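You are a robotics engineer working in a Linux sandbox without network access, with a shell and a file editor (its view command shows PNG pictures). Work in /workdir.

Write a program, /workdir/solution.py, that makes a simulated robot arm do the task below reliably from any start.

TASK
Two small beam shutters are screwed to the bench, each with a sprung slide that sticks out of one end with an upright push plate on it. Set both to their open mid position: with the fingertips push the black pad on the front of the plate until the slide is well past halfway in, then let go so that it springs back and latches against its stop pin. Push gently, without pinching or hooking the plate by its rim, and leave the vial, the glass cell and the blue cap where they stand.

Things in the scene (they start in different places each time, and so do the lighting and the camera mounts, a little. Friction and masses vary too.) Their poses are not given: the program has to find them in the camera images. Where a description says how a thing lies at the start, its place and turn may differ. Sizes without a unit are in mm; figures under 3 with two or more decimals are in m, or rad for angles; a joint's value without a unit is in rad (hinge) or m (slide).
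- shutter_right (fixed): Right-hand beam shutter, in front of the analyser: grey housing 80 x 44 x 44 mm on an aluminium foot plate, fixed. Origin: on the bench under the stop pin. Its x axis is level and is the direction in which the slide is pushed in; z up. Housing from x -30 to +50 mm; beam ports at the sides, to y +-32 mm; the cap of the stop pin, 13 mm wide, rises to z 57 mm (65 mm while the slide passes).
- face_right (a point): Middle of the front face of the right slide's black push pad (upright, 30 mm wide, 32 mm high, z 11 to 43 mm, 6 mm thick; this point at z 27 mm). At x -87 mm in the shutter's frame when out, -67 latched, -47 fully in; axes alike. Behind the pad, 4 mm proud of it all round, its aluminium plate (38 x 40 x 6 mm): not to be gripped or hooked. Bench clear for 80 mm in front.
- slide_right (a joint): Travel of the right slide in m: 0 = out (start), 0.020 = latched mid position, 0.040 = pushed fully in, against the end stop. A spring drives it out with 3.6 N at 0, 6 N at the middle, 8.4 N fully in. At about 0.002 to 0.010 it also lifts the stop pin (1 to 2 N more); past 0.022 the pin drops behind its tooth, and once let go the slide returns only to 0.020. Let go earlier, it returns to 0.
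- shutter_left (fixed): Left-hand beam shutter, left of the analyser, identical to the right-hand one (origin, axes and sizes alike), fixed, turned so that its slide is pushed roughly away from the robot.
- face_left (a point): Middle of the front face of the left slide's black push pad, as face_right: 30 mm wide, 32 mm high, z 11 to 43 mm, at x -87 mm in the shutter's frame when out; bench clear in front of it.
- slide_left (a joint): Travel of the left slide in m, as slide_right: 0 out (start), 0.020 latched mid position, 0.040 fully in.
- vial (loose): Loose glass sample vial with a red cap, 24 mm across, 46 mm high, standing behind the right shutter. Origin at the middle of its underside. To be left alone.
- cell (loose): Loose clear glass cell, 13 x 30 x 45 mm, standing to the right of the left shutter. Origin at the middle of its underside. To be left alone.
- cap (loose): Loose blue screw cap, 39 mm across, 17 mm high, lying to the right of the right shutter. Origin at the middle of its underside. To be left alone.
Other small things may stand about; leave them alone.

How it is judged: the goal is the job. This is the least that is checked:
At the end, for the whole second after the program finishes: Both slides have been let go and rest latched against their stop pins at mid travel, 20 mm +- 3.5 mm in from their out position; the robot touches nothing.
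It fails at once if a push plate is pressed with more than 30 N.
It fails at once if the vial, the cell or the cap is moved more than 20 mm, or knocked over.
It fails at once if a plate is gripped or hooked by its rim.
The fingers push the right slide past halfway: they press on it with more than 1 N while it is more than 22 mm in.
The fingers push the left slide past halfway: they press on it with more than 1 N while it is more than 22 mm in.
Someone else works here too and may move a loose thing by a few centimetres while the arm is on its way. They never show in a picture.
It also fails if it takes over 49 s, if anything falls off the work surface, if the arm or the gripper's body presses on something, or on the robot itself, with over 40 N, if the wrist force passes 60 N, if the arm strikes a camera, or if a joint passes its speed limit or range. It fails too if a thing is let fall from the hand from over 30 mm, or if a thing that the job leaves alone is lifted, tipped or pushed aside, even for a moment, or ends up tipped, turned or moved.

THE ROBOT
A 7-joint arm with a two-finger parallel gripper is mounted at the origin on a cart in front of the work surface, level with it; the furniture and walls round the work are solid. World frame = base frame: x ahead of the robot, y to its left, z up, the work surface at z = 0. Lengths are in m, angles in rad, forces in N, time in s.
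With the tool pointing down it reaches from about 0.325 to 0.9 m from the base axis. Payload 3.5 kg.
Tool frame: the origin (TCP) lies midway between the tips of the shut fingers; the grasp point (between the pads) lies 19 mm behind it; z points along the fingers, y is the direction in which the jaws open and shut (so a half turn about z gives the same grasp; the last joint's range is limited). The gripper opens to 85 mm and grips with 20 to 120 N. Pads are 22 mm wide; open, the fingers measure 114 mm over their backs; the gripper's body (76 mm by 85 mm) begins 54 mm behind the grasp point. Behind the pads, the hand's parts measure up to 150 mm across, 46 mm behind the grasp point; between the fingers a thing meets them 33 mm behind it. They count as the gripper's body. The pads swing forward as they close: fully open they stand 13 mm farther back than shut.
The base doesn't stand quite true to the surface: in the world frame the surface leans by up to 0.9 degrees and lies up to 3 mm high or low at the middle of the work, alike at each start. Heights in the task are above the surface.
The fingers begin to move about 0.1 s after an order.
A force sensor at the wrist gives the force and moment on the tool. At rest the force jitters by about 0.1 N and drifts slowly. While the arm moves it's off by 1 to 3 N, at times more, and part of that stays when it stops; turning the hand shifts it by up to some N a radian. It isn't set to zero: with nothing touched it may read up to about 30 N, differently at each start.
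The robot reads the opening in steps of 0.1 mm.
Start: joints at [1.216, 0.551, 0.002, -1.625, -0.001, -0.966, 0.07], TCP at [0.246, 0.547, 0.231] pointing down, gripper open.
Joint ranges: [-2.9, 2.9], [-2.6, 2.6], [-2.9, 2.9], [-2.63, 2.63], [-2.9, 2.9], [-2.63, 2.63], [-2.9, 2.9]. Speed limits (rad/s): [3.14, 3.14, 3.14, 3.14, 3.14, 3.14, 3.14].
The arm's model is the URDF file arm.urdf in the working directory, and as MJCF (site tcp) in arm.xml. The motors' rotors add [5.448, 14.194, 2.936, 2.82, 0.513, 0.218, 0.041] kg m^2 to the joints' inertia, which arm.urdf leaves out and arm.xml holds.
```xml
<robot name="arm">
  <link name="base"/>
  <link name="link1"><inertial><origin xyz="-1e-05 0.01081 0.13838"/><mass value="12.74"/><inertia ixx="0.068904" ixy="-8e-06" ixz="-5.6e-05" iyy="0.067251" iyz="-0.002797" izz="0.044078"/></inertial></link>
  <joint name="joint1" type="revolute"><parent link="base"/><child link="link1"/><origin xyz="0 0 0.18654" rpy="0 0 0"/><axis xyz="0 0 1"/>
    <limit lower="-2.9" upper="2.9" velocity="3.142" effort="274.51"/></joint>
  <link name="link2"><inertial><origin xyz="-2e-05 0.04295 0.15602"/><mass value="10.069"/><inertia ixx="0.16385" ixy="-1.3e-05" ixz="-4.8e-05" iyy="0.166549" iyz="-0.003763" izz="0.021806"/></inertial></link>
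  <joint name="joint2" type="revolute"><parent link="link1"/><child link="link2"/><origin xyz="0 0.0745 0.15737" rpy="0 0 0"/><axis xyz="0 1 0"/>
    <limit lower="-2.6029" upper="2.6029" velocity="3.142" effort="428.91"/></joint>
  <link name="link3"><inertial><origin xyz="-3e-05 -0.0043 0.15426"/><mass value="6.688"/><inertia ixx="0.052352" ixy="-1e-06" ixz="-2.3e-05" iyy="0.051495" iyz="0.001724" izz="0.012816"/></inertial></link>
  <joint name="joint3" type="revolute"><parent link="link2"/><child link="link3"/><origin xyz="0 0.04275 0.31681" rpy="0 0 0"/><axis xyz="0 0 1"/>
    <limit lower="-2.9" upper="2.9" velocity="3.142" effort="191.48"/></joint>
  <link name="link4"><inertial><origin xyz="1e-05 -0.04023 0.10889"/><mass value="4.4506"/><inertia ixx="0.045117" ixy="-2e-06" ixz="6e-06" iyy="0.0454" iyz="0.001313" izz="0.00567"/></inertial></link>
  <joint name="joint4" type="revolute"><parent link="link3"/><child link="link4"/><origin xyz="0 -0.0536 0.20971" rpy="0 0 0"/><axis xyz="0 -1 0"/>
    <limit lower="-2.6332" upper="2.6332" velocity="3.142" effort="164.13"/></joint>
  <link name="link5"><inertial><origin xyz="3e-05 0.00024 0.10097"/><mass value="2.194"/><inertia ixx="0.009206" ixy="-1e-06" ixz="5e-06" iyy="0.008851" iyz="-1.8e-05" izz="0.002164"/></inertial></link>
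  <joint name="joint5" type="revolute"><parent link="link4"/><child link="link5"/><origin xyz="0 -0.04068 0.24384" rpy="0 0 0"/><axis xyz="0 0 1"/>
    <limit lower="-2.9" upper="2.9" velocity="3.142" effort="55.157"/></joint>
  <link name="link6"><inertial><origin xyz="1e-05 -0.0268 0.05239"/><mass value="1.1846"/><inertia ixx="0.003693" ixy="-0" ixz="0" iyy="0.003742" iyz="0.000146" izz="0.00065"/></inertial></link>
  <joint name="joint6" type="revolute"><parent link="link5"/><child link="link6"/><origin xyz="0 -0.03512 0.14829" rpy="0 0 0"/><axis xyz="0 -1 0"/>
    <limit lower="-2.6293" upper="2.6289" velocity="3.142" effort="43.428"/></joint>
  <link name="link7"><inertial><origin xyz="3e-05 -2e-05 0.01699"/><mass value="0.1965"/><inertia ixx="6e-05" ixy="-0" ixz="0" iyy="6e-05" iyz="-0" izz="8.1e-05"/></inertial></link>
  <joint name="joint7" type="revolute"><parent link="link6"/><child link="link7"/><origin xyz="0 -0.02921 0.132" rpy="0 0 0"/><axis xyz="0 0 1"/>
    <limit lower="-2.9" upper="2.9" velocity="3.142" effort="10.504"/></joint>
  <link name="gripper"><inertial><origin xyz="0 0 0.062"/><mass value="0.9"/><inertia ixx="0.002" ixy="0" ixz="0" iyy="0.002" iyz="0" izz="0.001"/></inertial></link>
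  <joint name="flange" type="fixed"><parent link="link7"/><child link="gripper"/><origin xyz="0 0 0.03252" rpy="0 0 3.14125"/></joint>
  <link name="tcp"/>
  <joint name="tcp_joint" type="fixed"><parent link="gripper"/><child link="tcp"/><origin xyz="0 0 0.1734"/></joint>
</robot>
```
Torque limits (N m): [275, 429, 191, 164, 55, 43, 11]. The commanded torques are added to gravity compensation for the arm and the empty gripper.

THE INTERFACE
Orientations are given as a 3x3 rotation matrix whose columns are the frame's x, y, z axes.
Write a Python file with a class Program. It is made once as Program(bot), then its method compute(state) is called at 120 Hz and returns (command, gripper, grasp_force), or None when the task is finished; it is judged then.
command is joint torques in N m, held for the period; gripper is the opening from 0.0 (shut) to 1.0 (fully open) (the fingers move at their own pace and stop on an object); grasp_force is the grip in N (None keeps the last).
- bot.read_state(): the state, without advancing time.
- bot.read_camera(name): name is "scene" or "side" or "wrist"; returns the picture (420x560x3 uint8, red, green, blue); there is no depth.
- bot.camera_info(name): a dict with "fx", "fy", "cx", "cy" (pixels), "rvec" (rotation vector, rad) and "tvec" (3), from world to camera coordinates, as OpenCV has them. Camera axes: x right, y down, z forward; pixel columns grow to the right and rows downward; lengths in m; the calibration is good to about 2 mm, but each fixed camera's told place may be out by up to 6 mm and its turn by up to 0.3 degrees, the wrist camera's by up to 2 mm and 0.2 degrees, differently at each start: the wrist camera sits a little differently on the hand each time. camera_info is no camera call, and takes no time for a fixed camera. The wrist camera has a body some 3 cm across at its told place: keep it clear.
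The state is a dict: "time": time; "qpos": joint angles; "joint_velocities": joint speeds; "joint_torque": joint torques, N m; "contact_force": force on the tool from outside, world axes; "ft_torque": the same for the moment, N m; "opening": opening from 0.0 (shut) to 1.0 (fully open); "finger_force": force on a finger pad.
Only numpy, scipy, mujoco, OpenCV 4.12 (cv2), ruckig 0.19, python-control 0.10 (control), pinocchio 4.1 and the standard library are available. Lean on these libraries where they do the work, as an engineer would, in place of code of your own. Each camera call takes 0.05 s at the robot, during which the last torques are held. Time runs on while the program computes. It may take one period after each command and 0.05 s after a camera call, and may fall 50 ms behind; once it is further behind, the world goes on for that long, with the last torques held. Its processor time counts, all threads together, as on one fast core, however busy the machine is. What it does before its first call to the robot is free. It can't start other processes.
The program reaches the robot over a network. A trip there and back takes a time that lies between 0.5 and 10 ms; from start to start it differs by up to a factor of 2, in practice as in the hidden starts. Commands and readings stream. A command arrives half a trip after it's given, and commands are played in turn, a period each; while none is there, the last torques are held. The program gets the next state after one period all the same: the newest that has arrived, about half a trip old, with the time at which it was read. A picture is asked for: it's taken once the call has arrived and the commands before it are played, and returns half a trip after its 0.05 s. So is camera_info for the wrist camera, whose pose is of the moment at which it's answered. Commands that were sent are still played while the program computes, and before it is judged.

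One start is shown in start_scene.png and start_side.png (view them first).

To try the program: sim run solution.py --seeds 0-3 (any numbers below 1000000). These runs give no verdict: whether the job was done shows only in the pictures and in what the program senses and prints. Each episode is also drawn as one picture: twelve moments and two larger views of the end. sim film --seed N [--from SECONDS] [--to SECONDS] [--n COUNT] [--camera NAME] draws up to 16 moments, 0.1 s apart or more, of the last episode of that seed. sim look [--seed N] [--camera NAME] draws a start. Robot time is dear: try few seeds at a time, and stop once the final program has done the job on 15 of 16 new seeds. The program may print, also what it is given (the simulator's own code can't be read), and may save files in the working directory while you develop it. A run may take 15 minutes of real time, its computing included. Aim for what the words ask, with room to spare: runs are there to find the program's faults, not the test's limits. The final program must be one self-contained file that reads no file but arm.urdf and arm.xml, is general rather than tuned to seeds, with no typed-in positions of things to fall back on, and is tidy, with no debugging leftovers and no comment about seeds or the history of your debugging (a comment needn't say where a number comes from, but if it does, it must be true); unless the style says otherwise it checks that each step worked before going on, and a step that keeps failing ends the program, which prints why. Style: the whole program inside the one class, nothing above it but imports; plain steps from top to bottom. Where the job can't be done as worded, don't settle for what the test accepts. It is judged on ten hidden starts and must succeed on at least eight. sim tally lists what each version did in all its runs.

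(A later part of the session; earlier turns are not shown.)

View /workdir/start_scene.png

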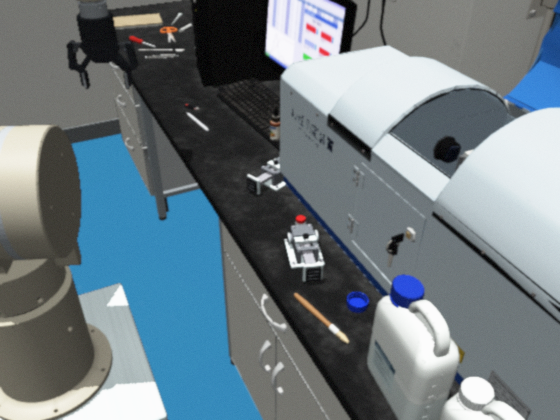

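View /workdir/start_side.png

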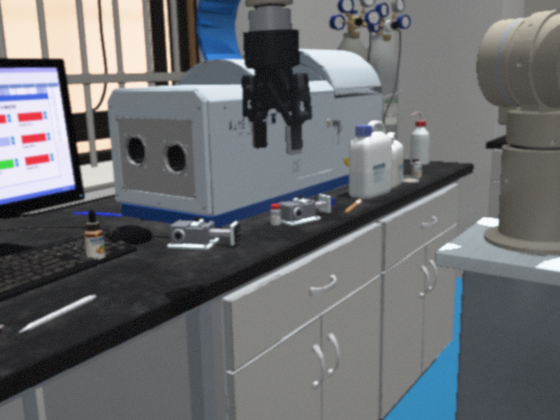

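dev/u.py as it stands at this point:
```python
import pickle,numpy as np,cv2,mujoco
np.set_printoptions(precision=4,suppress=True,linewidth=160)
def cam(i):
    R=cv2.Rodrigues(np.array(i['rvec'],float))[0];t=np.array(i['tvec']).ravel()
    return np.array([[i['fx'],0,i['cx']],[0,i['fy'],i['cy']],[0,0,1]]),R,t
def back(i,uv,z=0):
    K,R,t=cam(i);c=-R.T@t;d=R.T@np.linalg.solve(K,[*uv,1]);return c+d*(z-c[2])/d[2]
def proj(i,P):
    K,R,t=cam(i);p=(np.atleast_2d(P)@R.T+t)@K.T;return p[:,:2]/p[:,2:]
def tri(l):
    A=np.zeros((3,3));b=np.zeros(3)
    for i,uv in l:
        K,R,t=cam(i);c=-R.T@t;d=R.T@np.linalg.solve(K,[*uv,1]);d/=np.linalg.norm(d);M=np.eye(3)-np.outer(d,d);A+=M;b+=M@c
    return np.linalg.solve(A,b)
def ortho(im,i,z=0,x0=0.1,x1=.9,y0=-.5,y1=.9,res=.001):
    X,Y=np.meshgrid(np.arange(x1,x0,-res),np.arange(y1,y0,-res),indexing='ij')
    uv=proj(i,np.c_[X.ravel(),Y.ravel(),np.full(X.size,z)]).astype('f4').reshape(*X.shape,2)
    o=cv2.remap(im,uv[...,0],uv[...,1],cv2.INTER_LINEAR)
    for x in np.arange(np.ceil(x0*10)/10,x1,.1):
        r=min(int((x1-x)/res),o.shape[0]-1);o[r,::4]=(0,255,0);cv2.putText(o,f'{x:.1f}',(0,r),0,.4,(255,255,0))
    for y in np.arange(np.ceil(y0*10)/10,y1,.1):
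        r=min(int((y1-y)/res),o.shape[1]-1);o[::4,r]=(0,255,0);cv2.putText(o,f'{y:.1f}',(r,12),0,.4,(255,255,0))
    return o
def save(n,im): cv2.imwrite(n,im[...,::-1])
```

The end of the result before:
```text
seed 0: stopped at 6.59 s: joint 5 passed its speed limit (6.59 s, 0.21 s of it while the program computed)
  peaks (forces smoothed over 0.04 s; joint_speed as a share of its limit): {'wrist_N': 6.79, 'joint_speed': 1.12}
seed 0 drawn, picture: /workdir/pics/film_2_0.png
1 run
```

```bash
cd /workdir; cat > dev/kin.py <<'E'
import sys;sys.path.insert(0,'dev')
from u import *
exec(open('dev/base.txt').read()+"\n    def run(s): yield\n")
class B:
    def read_state(s): return {'qpos':np.array([1.216, 0.551, 0.002, -1.625, -0.001, -0.966, 0.07])}
def go(s,p,R,T):
    vm=0
    for _ in s.move(p,R,T): vm=np.maximum(vm,abs(s.v))
    J=np.zeros((6,7));s.fk(s.q);mujoco.mj_jacSite(s.m,s.d,J[:3],J[3:],0);J[3:]*=.3
    return vm.max(),np.linalg.svd(J)[1][-1]
for tilt in(0,.17,.26,.35,.52):
  print('tilt',tilt)
  for x,y,yaw in((.42,.43,.6),(.42,.33,.6),(.42,.33,0),(.42,.33,.9),(.5,.33,.2),(.42,.5,0),(.43,.05,1.2),(.43,.1,1.5),(.5,.05,1.),(.42,0,.9)):
    s=Program(B());f=np.array([np.cos(yaw),np.sin(yaw),0])
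    go(s,[.42,.3,.32],s.R(0,.27),2)
    a=go(s,np.array([x,y,.12])-.03*f,s.R(yaw,tilt),2);q=s.q.copy()
    b=go(s,np.array([x,y,.025])-.03*f,s.R(yaw,tilt),1)
    print((x,y,yaw),np.round(a,2),np.round(b,2),q.round(2),s.q.round(2))
E
python dev/kin.py
```

View /workdir/pics/film_2_0.png

```text
tilt 0
(0.42, 0.43, 0.6) [0.69 0.14] [0.35 0.14] [ 0.89  0.66 -0.02 -1.79  0.01 -0.69  0.27] [ 0.89  0.81 -0.01 -1.82  0.02 -0.5   0.26]
(0.42, 0.33, 0.6) [0.82 0.12] [0.39 0.12] [ 0.77  0.58 -0.02 -1.97  0.02 -0.59  0.13] [ 0.77  0.76 -0.02 -2.01  0.04 -0.38  0.12]
(0.42, 0.33, 0) [0.34 0.13] [0.38 0.13] [ 0.82  0.6  -0.05 -1.95  0.05 -0.6   0.74] [ 0.81  0.77 -0.04 -1.98  0.08 -0.4   0.71]
(0.42, 0.33, 0.9) [1.13 0.12] [0.39 0.12] [ 0.74  0.58 -0.01 -1.98  0.01 -0.58 -0.17] [ 0.74  0.76 -0.01 -2.01  0.02 -0.38 -0.18]
(0.5, 0.33, 0.2) [0.52 0.14] [0.34 0.14] [ 0.7   0.67 -0.04 -1.78  0.04 -0.69  0.44] [ 0.7   0.82 -0.03 -1.81  0.05 -0.51  0.43]
(0.42, 0.5, 0) [0.48 0.14] [0.31 0.13] [ 1.    0.75 -0.04 -1.6   0.03 -0.8   0.95] [ 0.99  0.88 -0.03 -1.63  0.05 -0.63  0.94]
(0.43, 0.05, 1.2) [2.12 0.1 ] [0.47 0.11] [ 0.17  0.49 -0.02 -2.19  0.02 -0.46 -1.07] [ 0.16  0.7  -0.01 -2.23  0.04 -0.21 -1.09]
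(0.43, 0.1, 1.5) [2.29 0.1 ] [0.46 0.11] [ 0.26  0.5  -0.   -2.17  0.   -0.48 -1.24] [ 0.26  0.71 -0.   -2.2   0.01 -0.23 -1.25]
(0.5, 0.05, 1.0) [1.92 0.12] [0.41 0.12] [ 0.15  0.56 -0.02 -2.03  0.02 -0.55 -0.88] [ 0.15  0.74 -0.02 -2.06  0.03 -0.34 -0.89]
(0.42, 0, 0.9) [1.95 0.1 ] [0.48 0.11] [ 0.07  0.48 -0.04 -2.23  0.04 -0.43 -0.89] [ 0.06  0.7  -0.02 -2.27  0.08 -0.18 -0.94]
tilt 0.17
(0.42, 0.43, 0.6) [0.56 0.1 ] [0.4  0.11] [ 0.93  0.6  -0.02 -1.97 -0.1  -0.41  0.4 ] [ 0.94  0.78 -0.04 -2.   -0.13 -0.2   0.44]
(0.42, 0.33, 0.6) [0.72 0.09] [0.45 0.1 ] [ 0.79  0.53 -0.02 -2.14 -0.06 -0.31  0.23] [ 0.8   0.74 -0.04 -2.17 -0.07 -0.07  0.24]
(0.42, 0.33, 0) [0.39 0.09] [0.46 0.1 ] [ 0.93  0.57 -0.09 -2.1  -0.23 -0.37  1.07] [ 0.96  0.78 -0.13 -2.13 -0.3  -0.13  1.16]
(0.42, 0.33, 0.9) [1.2  0.09] [0.43 0.1 ] [ 0.7   0.52  0.02 -2.12  0.07 -0.33 -0.25] [ 0.69  0.72  0.03 -2.15  0.11 -0.11 -0.29]
(0.5, 0.33, 0.2) [0.36 0.11] [0.4  0.11] [ 0.76  0.62 -0.05 -1.96 -0.13 -0.43  0.64] [ 0.77  0.79 -0.07 -1.99 -0.17 -0.22  0.69]
(0.42, 0.5, 0) [0.45 0.12] [0.34 0.12] [ 1.09  0.72 -0.06 -1.73 -0.19 -0.61  1.19] [ 1.1   0.87 -0.07 -1.77 -0.22 -0.43  1.25]
(0.43, 0.05, 1.2) [2.74 0.09] [0.46 0.08] [-0.    0.47  0.02 -2.2   0.36 -0.43 -1.5 ] [-0.05  0.68  0.07 -2.22  0.56 -0.21 -1.74]
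(0.43, 0.1, 1.5) [2.91 0.1 ] [0.4  0.09] [ 0.1   0.49  0.03 -2.15  0.32 -0.49 -1.66] [ 0.06  0.69  0.07 -2.17  0.47 -0.28 -1.84]
(0.5, 0.05, 1.0) [2.38 0.1 ] [0.38 0.09] [ 0.02  0.52  0.02 -2.08  0.29 -0.46 -1.22] [-0.01  0.71  0.05 -2.1   0.42 -0.26 -1.38]
(0.42, 0, 0.9) [2.58 0.08] [0.64 0.06] [-0.1   0.44  0.02 -2.26  0.39 -0.37 -1.34] [-0.18  0.67  0.1  -2.28  0.67 -0.14 -1.67]
tilt 0.26
(0.42, 0.43, 0.6) [0.52 0.08] [0.44 0.09] [ 0.95  0.59 -0.04 -2.07 -0.25 -0.25  0.55] [ 1.    0.8  -0.11 -2.09 -0.29 -0.02  0.62]
(0.42, 0.33, 0.6) [0.62 0.07] [0.48 0.1 ] [ 0.81  0.52 -0.03 -2.24 -0.22 -0.13  0.39] [ 0.86  0.76 -0.1  -2.25 -0.19  0.13  0.38]
(0.42, 0.33, 0) [0.5  0.07] [0.57 0.08] [ 1.01  0.58 -0.14 -2.19 -0.52 -0.25  1.39] [ 1.11  0.85 -0.3  -2.19 -0.57  0.04  1.5 ]
(0.42, 0.33, 0.9) [1.28 0.08] [0.45 0.09] [ 0.65  0.49  0.06 -2.2   0.11 -0.19 -0.31] [ 0.63  0.7   0.09 -2.23  0.15  0.05 -0.36]
(0.5, 0.33, 0.2) [0.49 0.08] [0.45 0.09] [ 0.81  0.61 -0.09 -2.05 -0.32 -0.27  0.85] [ 0.87  0.82 -0.17 -2.07 -0.38 -0.04  0.95]
(0.42, 0.5, 0) [0.45 0.11] [0.35 0.1 ] [ 1.15  0.71 -0.08 -1.8  -0.35 -0.53  1.38] [ 1.16  0.87 -0.11 -1.84 -0.44 -0.34  1.5 ]
(0.43, 0.05, 1.2) [3.24 0.08] [0.67 0.06] [-0.1   0.47  0.04 -2.2   0.55 -0.45 -1.76] [-0.17  0.69  0.1  -2.21  0.83 -0.26 -2.11]
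(0.43, 0.1, 1.5) [3.34 0.1 ] [0.46 0.08] [ 0.01  0.5   0.05 -2.14  0.48 -0.53 -1.87] [-0.03  0.7   0.08 -2.15  0.68 -0.34 -2.12]
(0.5, 0.05, 1.0) [2.78 0.09] [0.5  0.07] [-0.07  0.51  0.05 -2.09  0.47 -0.44 -1.45] [-0.12  0.71  0.1  -2.11  0.69 -0.26 -1.71]
(0.42, 0, 0.9) [3.18 0.07] [1.05 0.04] [-0.21  0.44  0.04 -2.27  0.61 -0.37 -1.64] [-0.33  0.67  0.13 -2.28  1.07 -0.17 -2.19]
tilt 0.35
(0.42, 0.43, 0.6) [0.68 0.06] [0.47 0.09] [ 1.04  0.61 -0.15 -2.16 -0.54 -0.05  0.86] [ 1.12  0.86 -0.26 -2.14 -0.38  0.18  0.77]
(0.42, 0.33, 0.6) [0.81 0.06] [0.5 0.1] [ 0.92  0.56 -0.19 -2.32 -0.47  0.09  0.65] [ 0.97  0.83 -0.24 -2.32 -0.29  0.34  0.52]
(0.42, 0.33, 0) [1.03 0.04] [0.95 0.07] [ 1.13  0.63 -0.31 -2.26 -1.02 -0.11  1.91] [ 1.31  0.99 -0.54 -2.21 -0.69  0.23  1.73]
(0.42, 0.33, 0.9) [1.37 0.07] [0.48 0.09] [ 0.57  0.47  0.15 -2.31  0.05 -0.03 -0.25] [ 0.58  0.7   0.14 -2.33  0.07  0.23 -0.29]
(0.5, 0.33, 0.2) [0.63 0.06] [0.51 0.08] [ 0.92  0.64 -0.22 -2.15 -0.66 -0.09  1.21] [ 1.02  0.91 -0.36 -2.12 -0.5   0.16  1.14]
(0.42, 0.5, 0) [0.62 0.09] [0.43 0.07] [ 1.2   0.72 -0.12 -1.87 -0.56 -0.46  1.61] [ 1.23  0.9  -0.18 -1.91 -0.74 -0.26  1.83]
(0.43, 0.05, 1.2) [3.86 0.08] [0.77 0.05] [-0.2   0.48  0.05 -2.2   0.72 -0.49 -2.  ] [-0.27  0.71  0.1  -2.2   1.04 -0.33 -2.4 ]
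(0.43, 0.1, 1.5) [3.85 0.1 ] [0.52 0.08] [-0.08  0.51  0.05 -2.12  0.62 -0.58 -2.07] [-0.12  0.72  0.08 -2.13  0.83 -0.41 -2.34]
(0.5, 0.05, 1.0) [3.34 0.08] [0.69 0.06] [-0.17  0.51  0.08 -2.11  0.67 -0.45 -1.7 ] [-0.23  0.72  0.13 -2.11  0.96 -0.29 -2.07]
(0.42, 0, 0.9) [4.   0.06] [1.29 0.03] [-0.33  0.45  0.06 -2.28  0.84 -0.4  -1.95] [-0.45  0.7   0.12 -2.29  1.38 -0.26 -2.62]
tilt 0.52
(0.42, 0.43, 0.6) [2.79 0.08] [0.49 0.1 ] [ 1.36  0.81 -0.55 -2.23 -0.52  0.35  0.99] [ 1.36  1.07 -0.55 -2.22 -0.37  0.58  0.94]
(0.42, 0.33, 0.6) [3.33 0.09] [0.58 0.1 ] [ 1.19  0.76 -0.53 -2.4  -0.45  0.51  0.74] [ 1.18  1.07 -0.51 -2.41 -0.33  0.8   0.72]
(0.42, 0.33, 0) [3.35 0.04] [0.77 0.07] [ 0.99  0.59 -0.21 -2.38 -2.16 -0.32  2.97] [ 0.9   0.82 -0.15 -2.37 -2.55 -0.48  3.37]
(0.42, 0.33, 0.9) [1.22 0.07] [0.53 0.1 ] [ 0.73  0.57 -0.14 -2.46 -0.49  0.44  0.24] [ 0.75  0.85 -0.14 -2.45 -0.33  0.7   0.1 ]
(0.5, 0.33, 0.2) [8.66 0.07] [0.5 0.1] [ 1.28  0.9  -0.68 -2.19 -0.64  0.31  1.38] [ 1.29  1.17 -0.68 -2.18 -0.45  0.52  1.34]
(0.42, 0.5, 0) [1.22 0.06] [1.04 0.03] [ 1.3   0.75 -0.19 -1.99 -1.07 -0.4   2.16] [ 1.28  0.93 -0.25 -2.01 -1.58 -0.27  2.7 ]
(0.43, 0.05, 1.2) [5.37 0.08] [0.74 0.06] [-0.37  0.53  0.06 -2.2   0.96 -0.61 -2.37] [-0.43  0.77  0.08 -2.19  1.24 -0.49 -2.76]
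(0.43, 0.1, 1.5) [4.97 0.1 ] [0.5  0.08] [-0.22  0.57  0.06 -2.1   0.81 -0.71 -2.36] [-0.26  0.78  0.07 -2.1   0.99 -0.56 -2.63]
(0.5, 0.05, 1.0) [4.91 0.07] [0.82 0.05] [-0.35  0.54  0.11 -2.13  1.01 -0.52 -2.16] [-0.41  0.77  0.14 -2.13  1.33 -0.42 -2.6 ]
(0.42, 0, 0.9) [6.25 0.06] [1.14 0.04] [-0.53  0.5   0.08 -2.3   1.15 -0.52 -2.44] [-0.62  0.78  0.09 -2.31  1.59 -0.46 -3.03]
```

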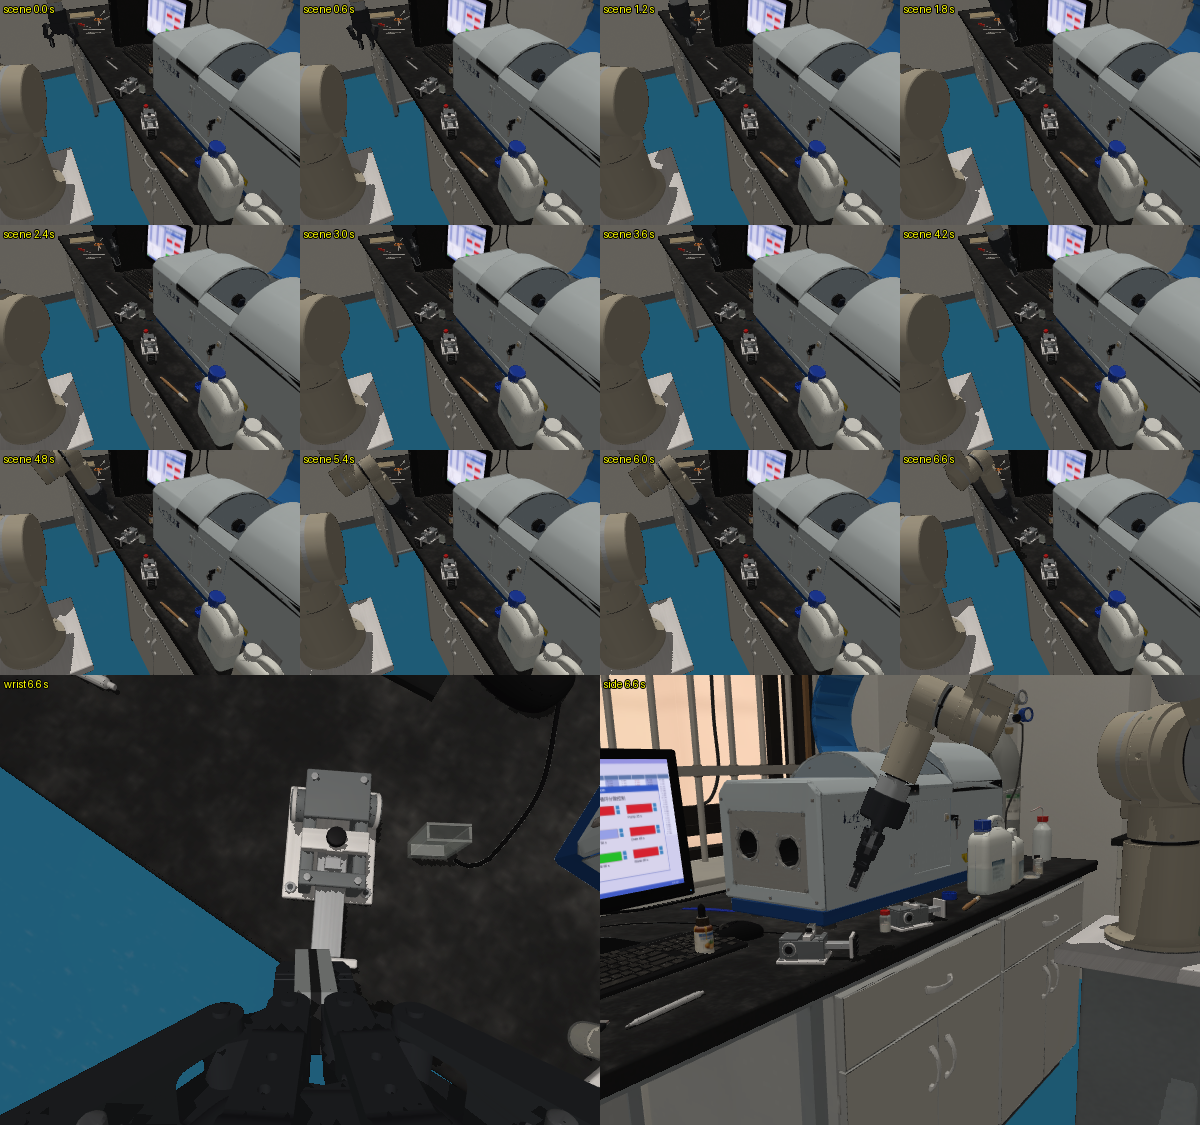

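```bash
cd /workdir; cat >> dev/base.txt <<'E'
    def travel(s,p,R):
        import ruckig
        p0,R0=s.fk(s.q); w=Rotation.from_matrix(R@R0.T).as_rotvec(); q=s.q
        for u in np.linspace(.1,1,10): q=s.ik(p0+u*(np.array(p)-p0),Rotation.from_rotvec(u*w).as_matrix()@R0,q)
        i=ruckig.InputParameter(7); i.current_position=s.q; i.target_position=q; i.max_velocity=[1.2]*7; i.max_acceleration=[2.5]*7; i.max_jerk=[10]*7
        i.synchronization=ruckig.Synchronization.Phase
        tr=ruckig.Trajectory(7); ruckig.Ruckig(7).calculate(i,tr)
        for t in np.arange(s.DT,tr.duration+s.DT,s.DT):
            s.step(np.array(tr.at_time(min(t,tr.duration))[0])); yield
E
(cat dev/base.txt; cat <<'E'
    def run(s):
        s.snap(('scene','side','wrist'))
        yield from s.travel([.42,.3,.32],s.R(0,.17)); yield from s.wait(.5); s.snap()
        t=time.process_time()
        while time.process_time()-t<1: pass
        yield from s.wait(.5)
        for (x,y,yaw) in((.485,.48,.6),(.48,.17,1.25)):
            f=np.array([np.cos(yaw),np.sin(yaw),0]);l=np.array([-f[1],f[0],0])
            for a,b,z in((-.1,0,.13),(-.14,0,.08),(-.08,.06,.10),(-.11,0,.13)):
                yield from s.travel(np.array([x,y,z])+a*f+b*l,s.R(yaw,.17)); yield from s.wait(.5); s.snap()
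            s.snap(('scene','side'))
E
) > dev/p1.py; sim run dev/p1.py --seeds 0
```

```text
seed 0: ran (17.44 s, 0.56 s of it while the program computed)
  peaks (forces smoothed over 0.04 s; joint_speed as a share of its limit): {'wrist_N': 1.59, 'joint_speed': 0.38}
  printed:
    746037
seed 0 drawn, picture: /workdir/pics/film_3_0.png
1 run
```

```bash
cd /workdir; python - <<'E'
import sys;sys.path.insert(0,'dev')
from u import *
pics,log=pickle.load(open('dev/out_746037.pkl','rb'))
w=[p[1] for p in pics if p[0]=='wrist'][1:]
save('/tmp/a.png',np.vstack([np.hstack(w[i:i+3]) for i in(0,3,6)]))
t=np.array([l[0]['time'] for l in log]);e=np.array([l[1]-l[2]/80-l[0]['qpos'] for l in log]);F=np.array([l[0]['contact_force'] for l in log]);tau=np.array([l[3] for l in log])
for i in range(0,len(t),24): print(round(t[i],2),(e[i]*1e3).round(1),(F[i]-F[0]).round(1),tau[i].round(1))
E
python -c "import matplotlib; print('mpl')"
```

View /tmp/a.png

```text
0.0 [ 0.  0.  0.  0.  0. -0. -0.] [0. 0. 0.] [ 0.2  0.1  0.1 -0.  -0.  -0.   0. ]
0.38 [-0.7 -0.4 -1.3 -1.  -2.   1.   5.5] [-1.8  1.8  0.8] [-12.3 -18.9  -6.   -3.8  -1.3   0.2   0.2]
0.57 [ 0.5  0.4 -0.4 -0.4 -1.3  3.8  3.6] [-2.1  2.3 -1.8] [-13.1 -20.8  -5.7  -4.2  -1.2   0.5   0.3]
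0.78 [ 0.1  0.3  0.2 -0.3 -0.6  1.6  3.3] [-1.2  0.6  1.6] [ -6.1 -11.   -3.4  -3.4  -0.9   0.4   0.3]
0.98 [-0.8 -0.3 -0.  -0.4 -0.4  0.6  2.8] [-0.2 -1.9 -0.3] [ 0.5  2.3 -1.4 -1.5 -0.6  0.5  0.2]
1.18 [-1.  -0.7 -0.2 -0.4 -0.3  0.2  0.9] [ 2.4 -3.2  0.8] [ 4.6 10.6 -0.1  0.2 -0.4  0.6  0.1]
1.38 [-0.4 -0.5 -0.3 -0.2  0.  -0.1 -1.6] [ 1.9 -1.5 -0.3] [ 2.3  7.6 -0.9 -0.3 -0.5  0.6  0.1]
1.58 [ 0.5  0.2 -0.1  0.3  0.3 -0.3 -2.9] [ 1.8 -1.6  0.3] [-3.4 -3.6 -3.  -1.7 -0.8  0.5  0.1]
1.78 [ 0.7  0.4  0.1  0.4  0.3 -0.3 -2.9] [ 2.  -1.4  0.2] [-1.8 -3.8 -2.5 -1.3 -0.7  0.5  0.1]
1.98 [ 0.7  0.4  0.1  0.4  0.3 -0.3 -2.9] [ 2.1 -1.7  0.2] [-0.7 -0.3 -2.2 -1.1 -0.7  0.5  0. ]
2.73 [ 0.7  0.4  0.2  0.4  0.3 -0.3 -2.9] [ 2.  -1.5  0.1] [ 1.   1.2 -1.8 -0.6 -0.6  0.5  0. ]
2.93 [ 0.7  0.4  0.1  0.4  0.3 -0.3 -2.9] [ 2.1 -1.6  0.1] [ 2.6  3.8 -1.2 -0.3 -0.5  0.5 -0. ]
3.13 [ 0.5  0.2  0.1  0.4  0.3 -0.3 -2.9] [ 2.1 -1.6 -0. ] [ 3.4  5.2 -0.7 -0.  -0.4  0.5 -0.1]
3.33 [-0.2 -0.3  1.6 -0.9  1.9 -0.2 -3.5] [ 2.1 -2.9  0.8] [ 6.1 31.5  5.6 -3.8  0.9  1.1 -0.2]
3.53 [-0.4 -1.5  0.8 -0.3  3.  -0.2 -2.2] [ 3.1 -1.8 -0.9] [ 5.8 22.1  4.  -3.   1.   1.  -0.3]
3.73 [ 0.1  0.2  0.3 -0.3  1.2  1.6 -2.8] [ 1.6 -1.   0.6] [ 3.1  0.5  2.4 -2.   0.8  0.5 -0.2]
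3.93 [ 0.2  1.1  0.2 -0.2  0.5  1.7 -1.6] [ 0.2  0.6 -1.8] [  0.3 -26.3   0.6  -0.2   0.6   0.1  -0.1]
4.13 [ 0.2  1.4  0.4 -0.1  0.2  0.3  0.8] [ 1.2 -1.8 -0.3] [  1.6 -11.5   1.9  -0.9   0.7   0.3  -0.1]
4.33 [-0.2 -0.4  0.   0.2 -0.1 -1.4  2.5] [ 1.1 -0.5  0.3] [ 3.3  2.3  2.7 -1.7  0.8  0.5 -0.1]
4.53 [-0.3 -0.7 -0.2  0.3 -0.2 -1.5  2.5] [ 1.1 -0.5  0.1] [ 2.7  0.5  2.4 -1.3  0.7  0.4 -0.1]
4.73 [-0.3 -0.8 -0.1  0.3 -0.2 -1.5  2.5] [ 1.1 -0.6  0.3] [ 1.7 -4.7  2.  -0.9  0.7  0.3 -0. ]
5.0 [ 0.3  0.6 -0.5 -0.2 -0.8  0.9  4.3] [ 1.8 -0.9  1. ] [ 6.2 17.7  0.5 -6.3  0.2  0.9  0.1]
5.2 [ 0.3 -0.  -2.7  0.3 -5.1  1.1  7.1] [ 1.2 -1.5 -0.4] [ 4.1  6.8 -3.4 -3.1 -0.9  0.7  0.1]
5.4 [ 0.3  0.3 -1.  -0.8 -2.1  1.6  2.6] [ 0.2 -0.1 -1.2] [ 1.1 -3.4 -2.9  2.1 -0.8  0.4  0.1]
5.6 [ 0.3  0.6 -0.2 -0.8 -0.5  0.5  0.5] [ 0.8 -0.5  0.4] [ 2.4  1.8 -2.5 -0.3 -0.7  0.4  0.1]
5.8 [-0.2 -0.2  0.   0.7  0.  -1.  -0.3] [ 1.1 -0.5  0.2] [ 3.1  3.5 -2.9 -1.3 -0.8  0.5  0.1]
6.0 [-0.2 -0.2  0.   0.6  0.1 -1.  -0.3] [ 1.3 -0.4  0.4] [ 2.9  3.1 -2.8 -0.8 -0.8  0.4  0.1]
6.27 [-0.2 -0.2  0.1  0.7  0.1 -1.1 -0.3] [ 1.2 -0.5  0.3] [ 3.2  3.9 -2.6  1.3 -0.8  0.3  0.1]
6.47 [-0.2 -0.   1.1  0.9  0.2 -7.7  0.3] [ 0.1 -1.6  0.2] [ 7.8 10.9  2.1  9.6 -0.7 -0.9  0.2]
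6.67 [-0.4 -0.1  2.3  0.4  1.3 -4.3  0.4] [ 2.5 -0.9  0.2] [ 3.8  3.7  3.   2.5 -0.2 -0.6  0.1]
6.87 [ 0.1  0.2  0.7  1.4  2.5 -2.   0.3] [1.3 0.4 1.7] [-0.8 -1.4  1.5 -4.8  0.4 -0.4  0.1]
7.07 [ 0.4  0.2  0.4  0.8  2.8  0.1 -0.2] [ 0.9 -0.4  0.5] [ 2.4  2.7  2.6  0.   0.8 -0.5  0.1]
7.27 [-0.3 -0.1 -0.  -0.9  1.4  1.  -0.5] [ 0.9 -0.2  0.2] [ 2.9  4.1  2.6  1.3  0.7 -0.5  0.1]
7.47 [-0.3 -0.1 -0.  -0.8  0.3  1.  -0.5] [ 1.2 -0.6  0.2] [ 2.1  3.1  2.5  0.5  0.7 -0.4  0.1]
7.73 [-0.3 -0.2 -0.  -0.9  0.   1.  -0.5] [ 1.3 -0.4  0.3] [ -3.3 -10.7   1.4  -3.1   0.8  -0.5   0.1]
7.93 [ -0.4   0.4  -0.   -0.4   0.    2.9 -10.9] [0.7 2.2 0.9] [ -7.7 -16.2   0.8  -4.7   0.9   0.   -0.2]
8.13 [-1.  -0.4  0.9 -1.   0.2  6.3 -6.2] [ 0.5 -1.4  0.5] [ 2.2 11.3  4.   1.2  0.7  0.7 -0.1]
8.33 [-1.6 -1.9 -0.4 -1.4  0.2  1.9 -1.7] [ 0.9 -1.1  0.7] [-2.3 -0.1  2.1 -0.4  0.7  0.5 -0.1]
8.53 [ 0.5  0.5 -0.4  0.5 -0.1  0.5  0.7] [ 1.1 -0.4  0.4] [-2.5 -3.1  1.9 -1.4  0.8  0.5 -0.1]
8.73 [ 0.5  0.4 -0.4  0.5 -0.1  0.   0.7] [ 1.2 -0.4  0.4] [-2.3 -1.7  1.5 -1.   0.7  0.5 -0.1]
9.11 [ 0.4  0.4 -0.4  0.5 -0.1 -0.1  0.7] [ 1.  -0.5  0.4] [-3.7 -0.6  0.9 -0.8  0.7  0.5 -0.1]
9.31 [-0.1 -0.3  0.8 -0.4 -0.1 -0.4 -0.4] [ 0.7 -0.6 -0. ] [-12.9  -8.3   2.8  -2.8   1.    0.3  -0.2]
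9.51 [ 0.3 -0.1  0.6 -0.1  0.  -1.6 -1.4] [-0.1  0.4  0.2] [-14.2  -8.2   2.3  -3.    1.1   0.   -0.3]
9.71 [ 0.  -0.1  0.5  0.1  0.2 -3.8 -2.7] [ 0.2 -0.2 -0.4] [-7.5 -5.9  3.1 -2.5  1.  -0.4 -0.3]
9.91 [-0.8 -0.1  0.2 -0.   0.3 -3.9 -2.6] [ 0.3  1.1 -0.8] [-4.6 -5.5  2.9 -2.   0.9 -0.5 -0.2]
10.11 [-0.3 -0.   0.  -0.   0.1 -1.2 -0.9] [ 1.2 -0.8 -0.3] [-4.1 -4.9  3.  -2.1  0.9 -0.5 -0.2]
10.31 [-0.1  0.  -0.  -0.   0.  -0.3 -0.2] [ 0.2 -0.9  0.3] [-4.3 -4.7  2.9 -2.2  0.9 -0.5 -0.2]
10.51 [-0.1  0.  -0.   0.   0.  -0.  -0. ] [ 0.4 -1.1  0.8] [-2.2 -4.4  3.  -2.   0.9 -0.5 -0.2]
10.71 [-0.4 -0.   0.1 -0.1  0.1  0.  -0.2] [ 0.1 -1.3  1.6] [ 4.8 -1.4  3.3 -1.   0.7 -0.5 -0.1]
10.91 [-0.5 -0.1 -0.1 -0.1 -0.1 -0.   1.3] [ 0.4 -0.9  0.2] [ 5.8 -1.5  3.2 -0.7  0.7 -0.5 -0.1]
11.11 [ 0.1  0.  -0.2 -0.  -0.3 -0.   2.7] [-0.6 -0.4  0.1] [-0.1 -3.2  2.8 -1.2  0.7 -0.5 -0.1]
11.31 [ 0.8  0.1 -0.2  0.2 -0.4 -0.   2.9] [-0.8 -0.   0.1] [-2.8 -3.6  2.6 -1.5  0.7 -0.5 -0.1]
11.51 [ 0.8  0.1 -0.3  0.2 -0.4 -0.   2.9] [-0.7  0.1 -0. ] [-1.1 -3.7  2.4 -1.3  0.7 -0.5 -0.1]
11.71 [ 0.8  0.1 -0.2  0.2 -0.4 -0.   2.9] [-0.7  0.2  0.2] [ 0.4 -3.2  2.4 -1.1  0.6 -0.5 -0. ]
11.98 [-0.5  0.8  0.2 -0.3  0.5  6.9 -3. ] [-0.2  0.1  0.8] [-13.4  26.8   2.8  -4.4   1.2   1.1  -0.2]
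12.18 [-0.  -0.   0.3 -0.3  0.6  4.6 -3. ] [-0.   0.2 -0.3] [-3.6  4.9  2.8 -1.9  0.8  0.6 -0.2]
12.38 [-0.7  0.7  0.2 -0.4  0.5  2.2 -1.8] [-0.9 -0.2 -0.6] [  5.8 -16.5   3.1   0.9   0.5   0.2  -0.1]
12.58 [-0.4  0.5 -0.1 -0.1 -0.1  0.1  0.7] [-0.2  0.5  0.4] [-2.9  3.9  2.7 -1.5  0.7  0.5 -0.1]
12.78 [ 0.4 -0.3 -0.1  0.3 -0.4 -0.7  1.3] [-0.3  0.4  0.3] [-2.6  3.1  2.6 -1.4  0.7  0.5 -0.1]
12.98 [ 0.4 -0.3 -0.1  0.3 -0.4 -0.7  1.3] [-0.2  0.3  0.4] [-1.6  1.1  2.7 -1.   0.6  0.4 -0.1]
13.24 [ 1.5 -0.7 -0.  -0.  -0.2 -0.5  2.6] [ 0.  -0.2  0.2] [ 14.1 -13.8   3.4  -3.2   0.9   0.4   0. ]
13.44 [-0.3  0.3 -2.4  0.2  0.3  0.6  9.2] [-0.8  0.6  1. ] [ 11.1 -10.7  -3.4  -3.3   0.9   0.5   0.2]
13.64 [ 0.9 -0.  -2.2 -0.1  0.2  0.5  4.5] [-1.4  0.5 -0.2] [-1.1 -0.4 -3.2 -1.1  0.7  0.5  0.1]
13.84 [ 1.6 -0.5 -0.7 -0.4  0.2  0.2  1.5] [-1.4  0.5  0.9] [-8.   6.1 -3.3  0.2  0.6  0.6  0.1]
14.04 [ 0.  -0.1  0.  -0.  -0.  -0.2 -1. ] [-0.6  0.4  0.4] [ 2.5 -2.8 -2.8 -1.6  0.7  0.5  0.1]
14.24 [-0.8  0.2  0.   0.2 -0.1 -0.2 -1.3] [-0.6  0.3  0.4] [ 1.9 -2.9 -2.8 -1.5  0.8  0.5  0.1]
14.44 [-0.8  0.2  0.   0.2 -0.  -0.2 -1.4] [-0.6  0.3  0.4] [ 0.2 -1.9 -3.  -1.2  0.7  0.5  0.1]
14.71 [-1.6 -0.1  0.1  1.7 -1.4 -2.8 -2.3] [-1.7  0.6  0.1] [-13.2  -8.1  -3.6   6.7  -0.6  -0.5  -0. ]
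14.91 [ 0.3 -0.   0.4  0.5 -4.8 -7.  -9.3] [-1.6 -0.5 -0.7] [-7.  -6.2 -3.2  3.5 -1.1 -0.7 -0.2]
15.11 [-0.7 -0.2  0.3  1.  -2.  -3.3 -3.9] [-0.6  0.6  1.4] [ 4.6 -1.6 -2.  -1.6 -0.4 -0.4 -0.1]
15.31 [-1.4 -0.2 -0.2  1.  -0.7 -0.9 -0.9] [-0.6 -0.1  0.2] [-0.5 -2.9 -2.8  0.2 -0.6 -0.4 -0.1]
15.51 [ 0.6  0.1 -0.1 -0.6  0.4  0.9  0.3] [-0.6 -0.1  0.3] [-2.8 -3.3 -2.5  1.3 -0.7 -0.5 -0.1]
15.71 [ 0.6  0.1  0.1 -0.6  0.4  0.9  0.3] [-0.4  0.1  0.3] [-1.6 -3.2 -2.6  0.8 -0.7 -0.5 -0.1]
mpl
```

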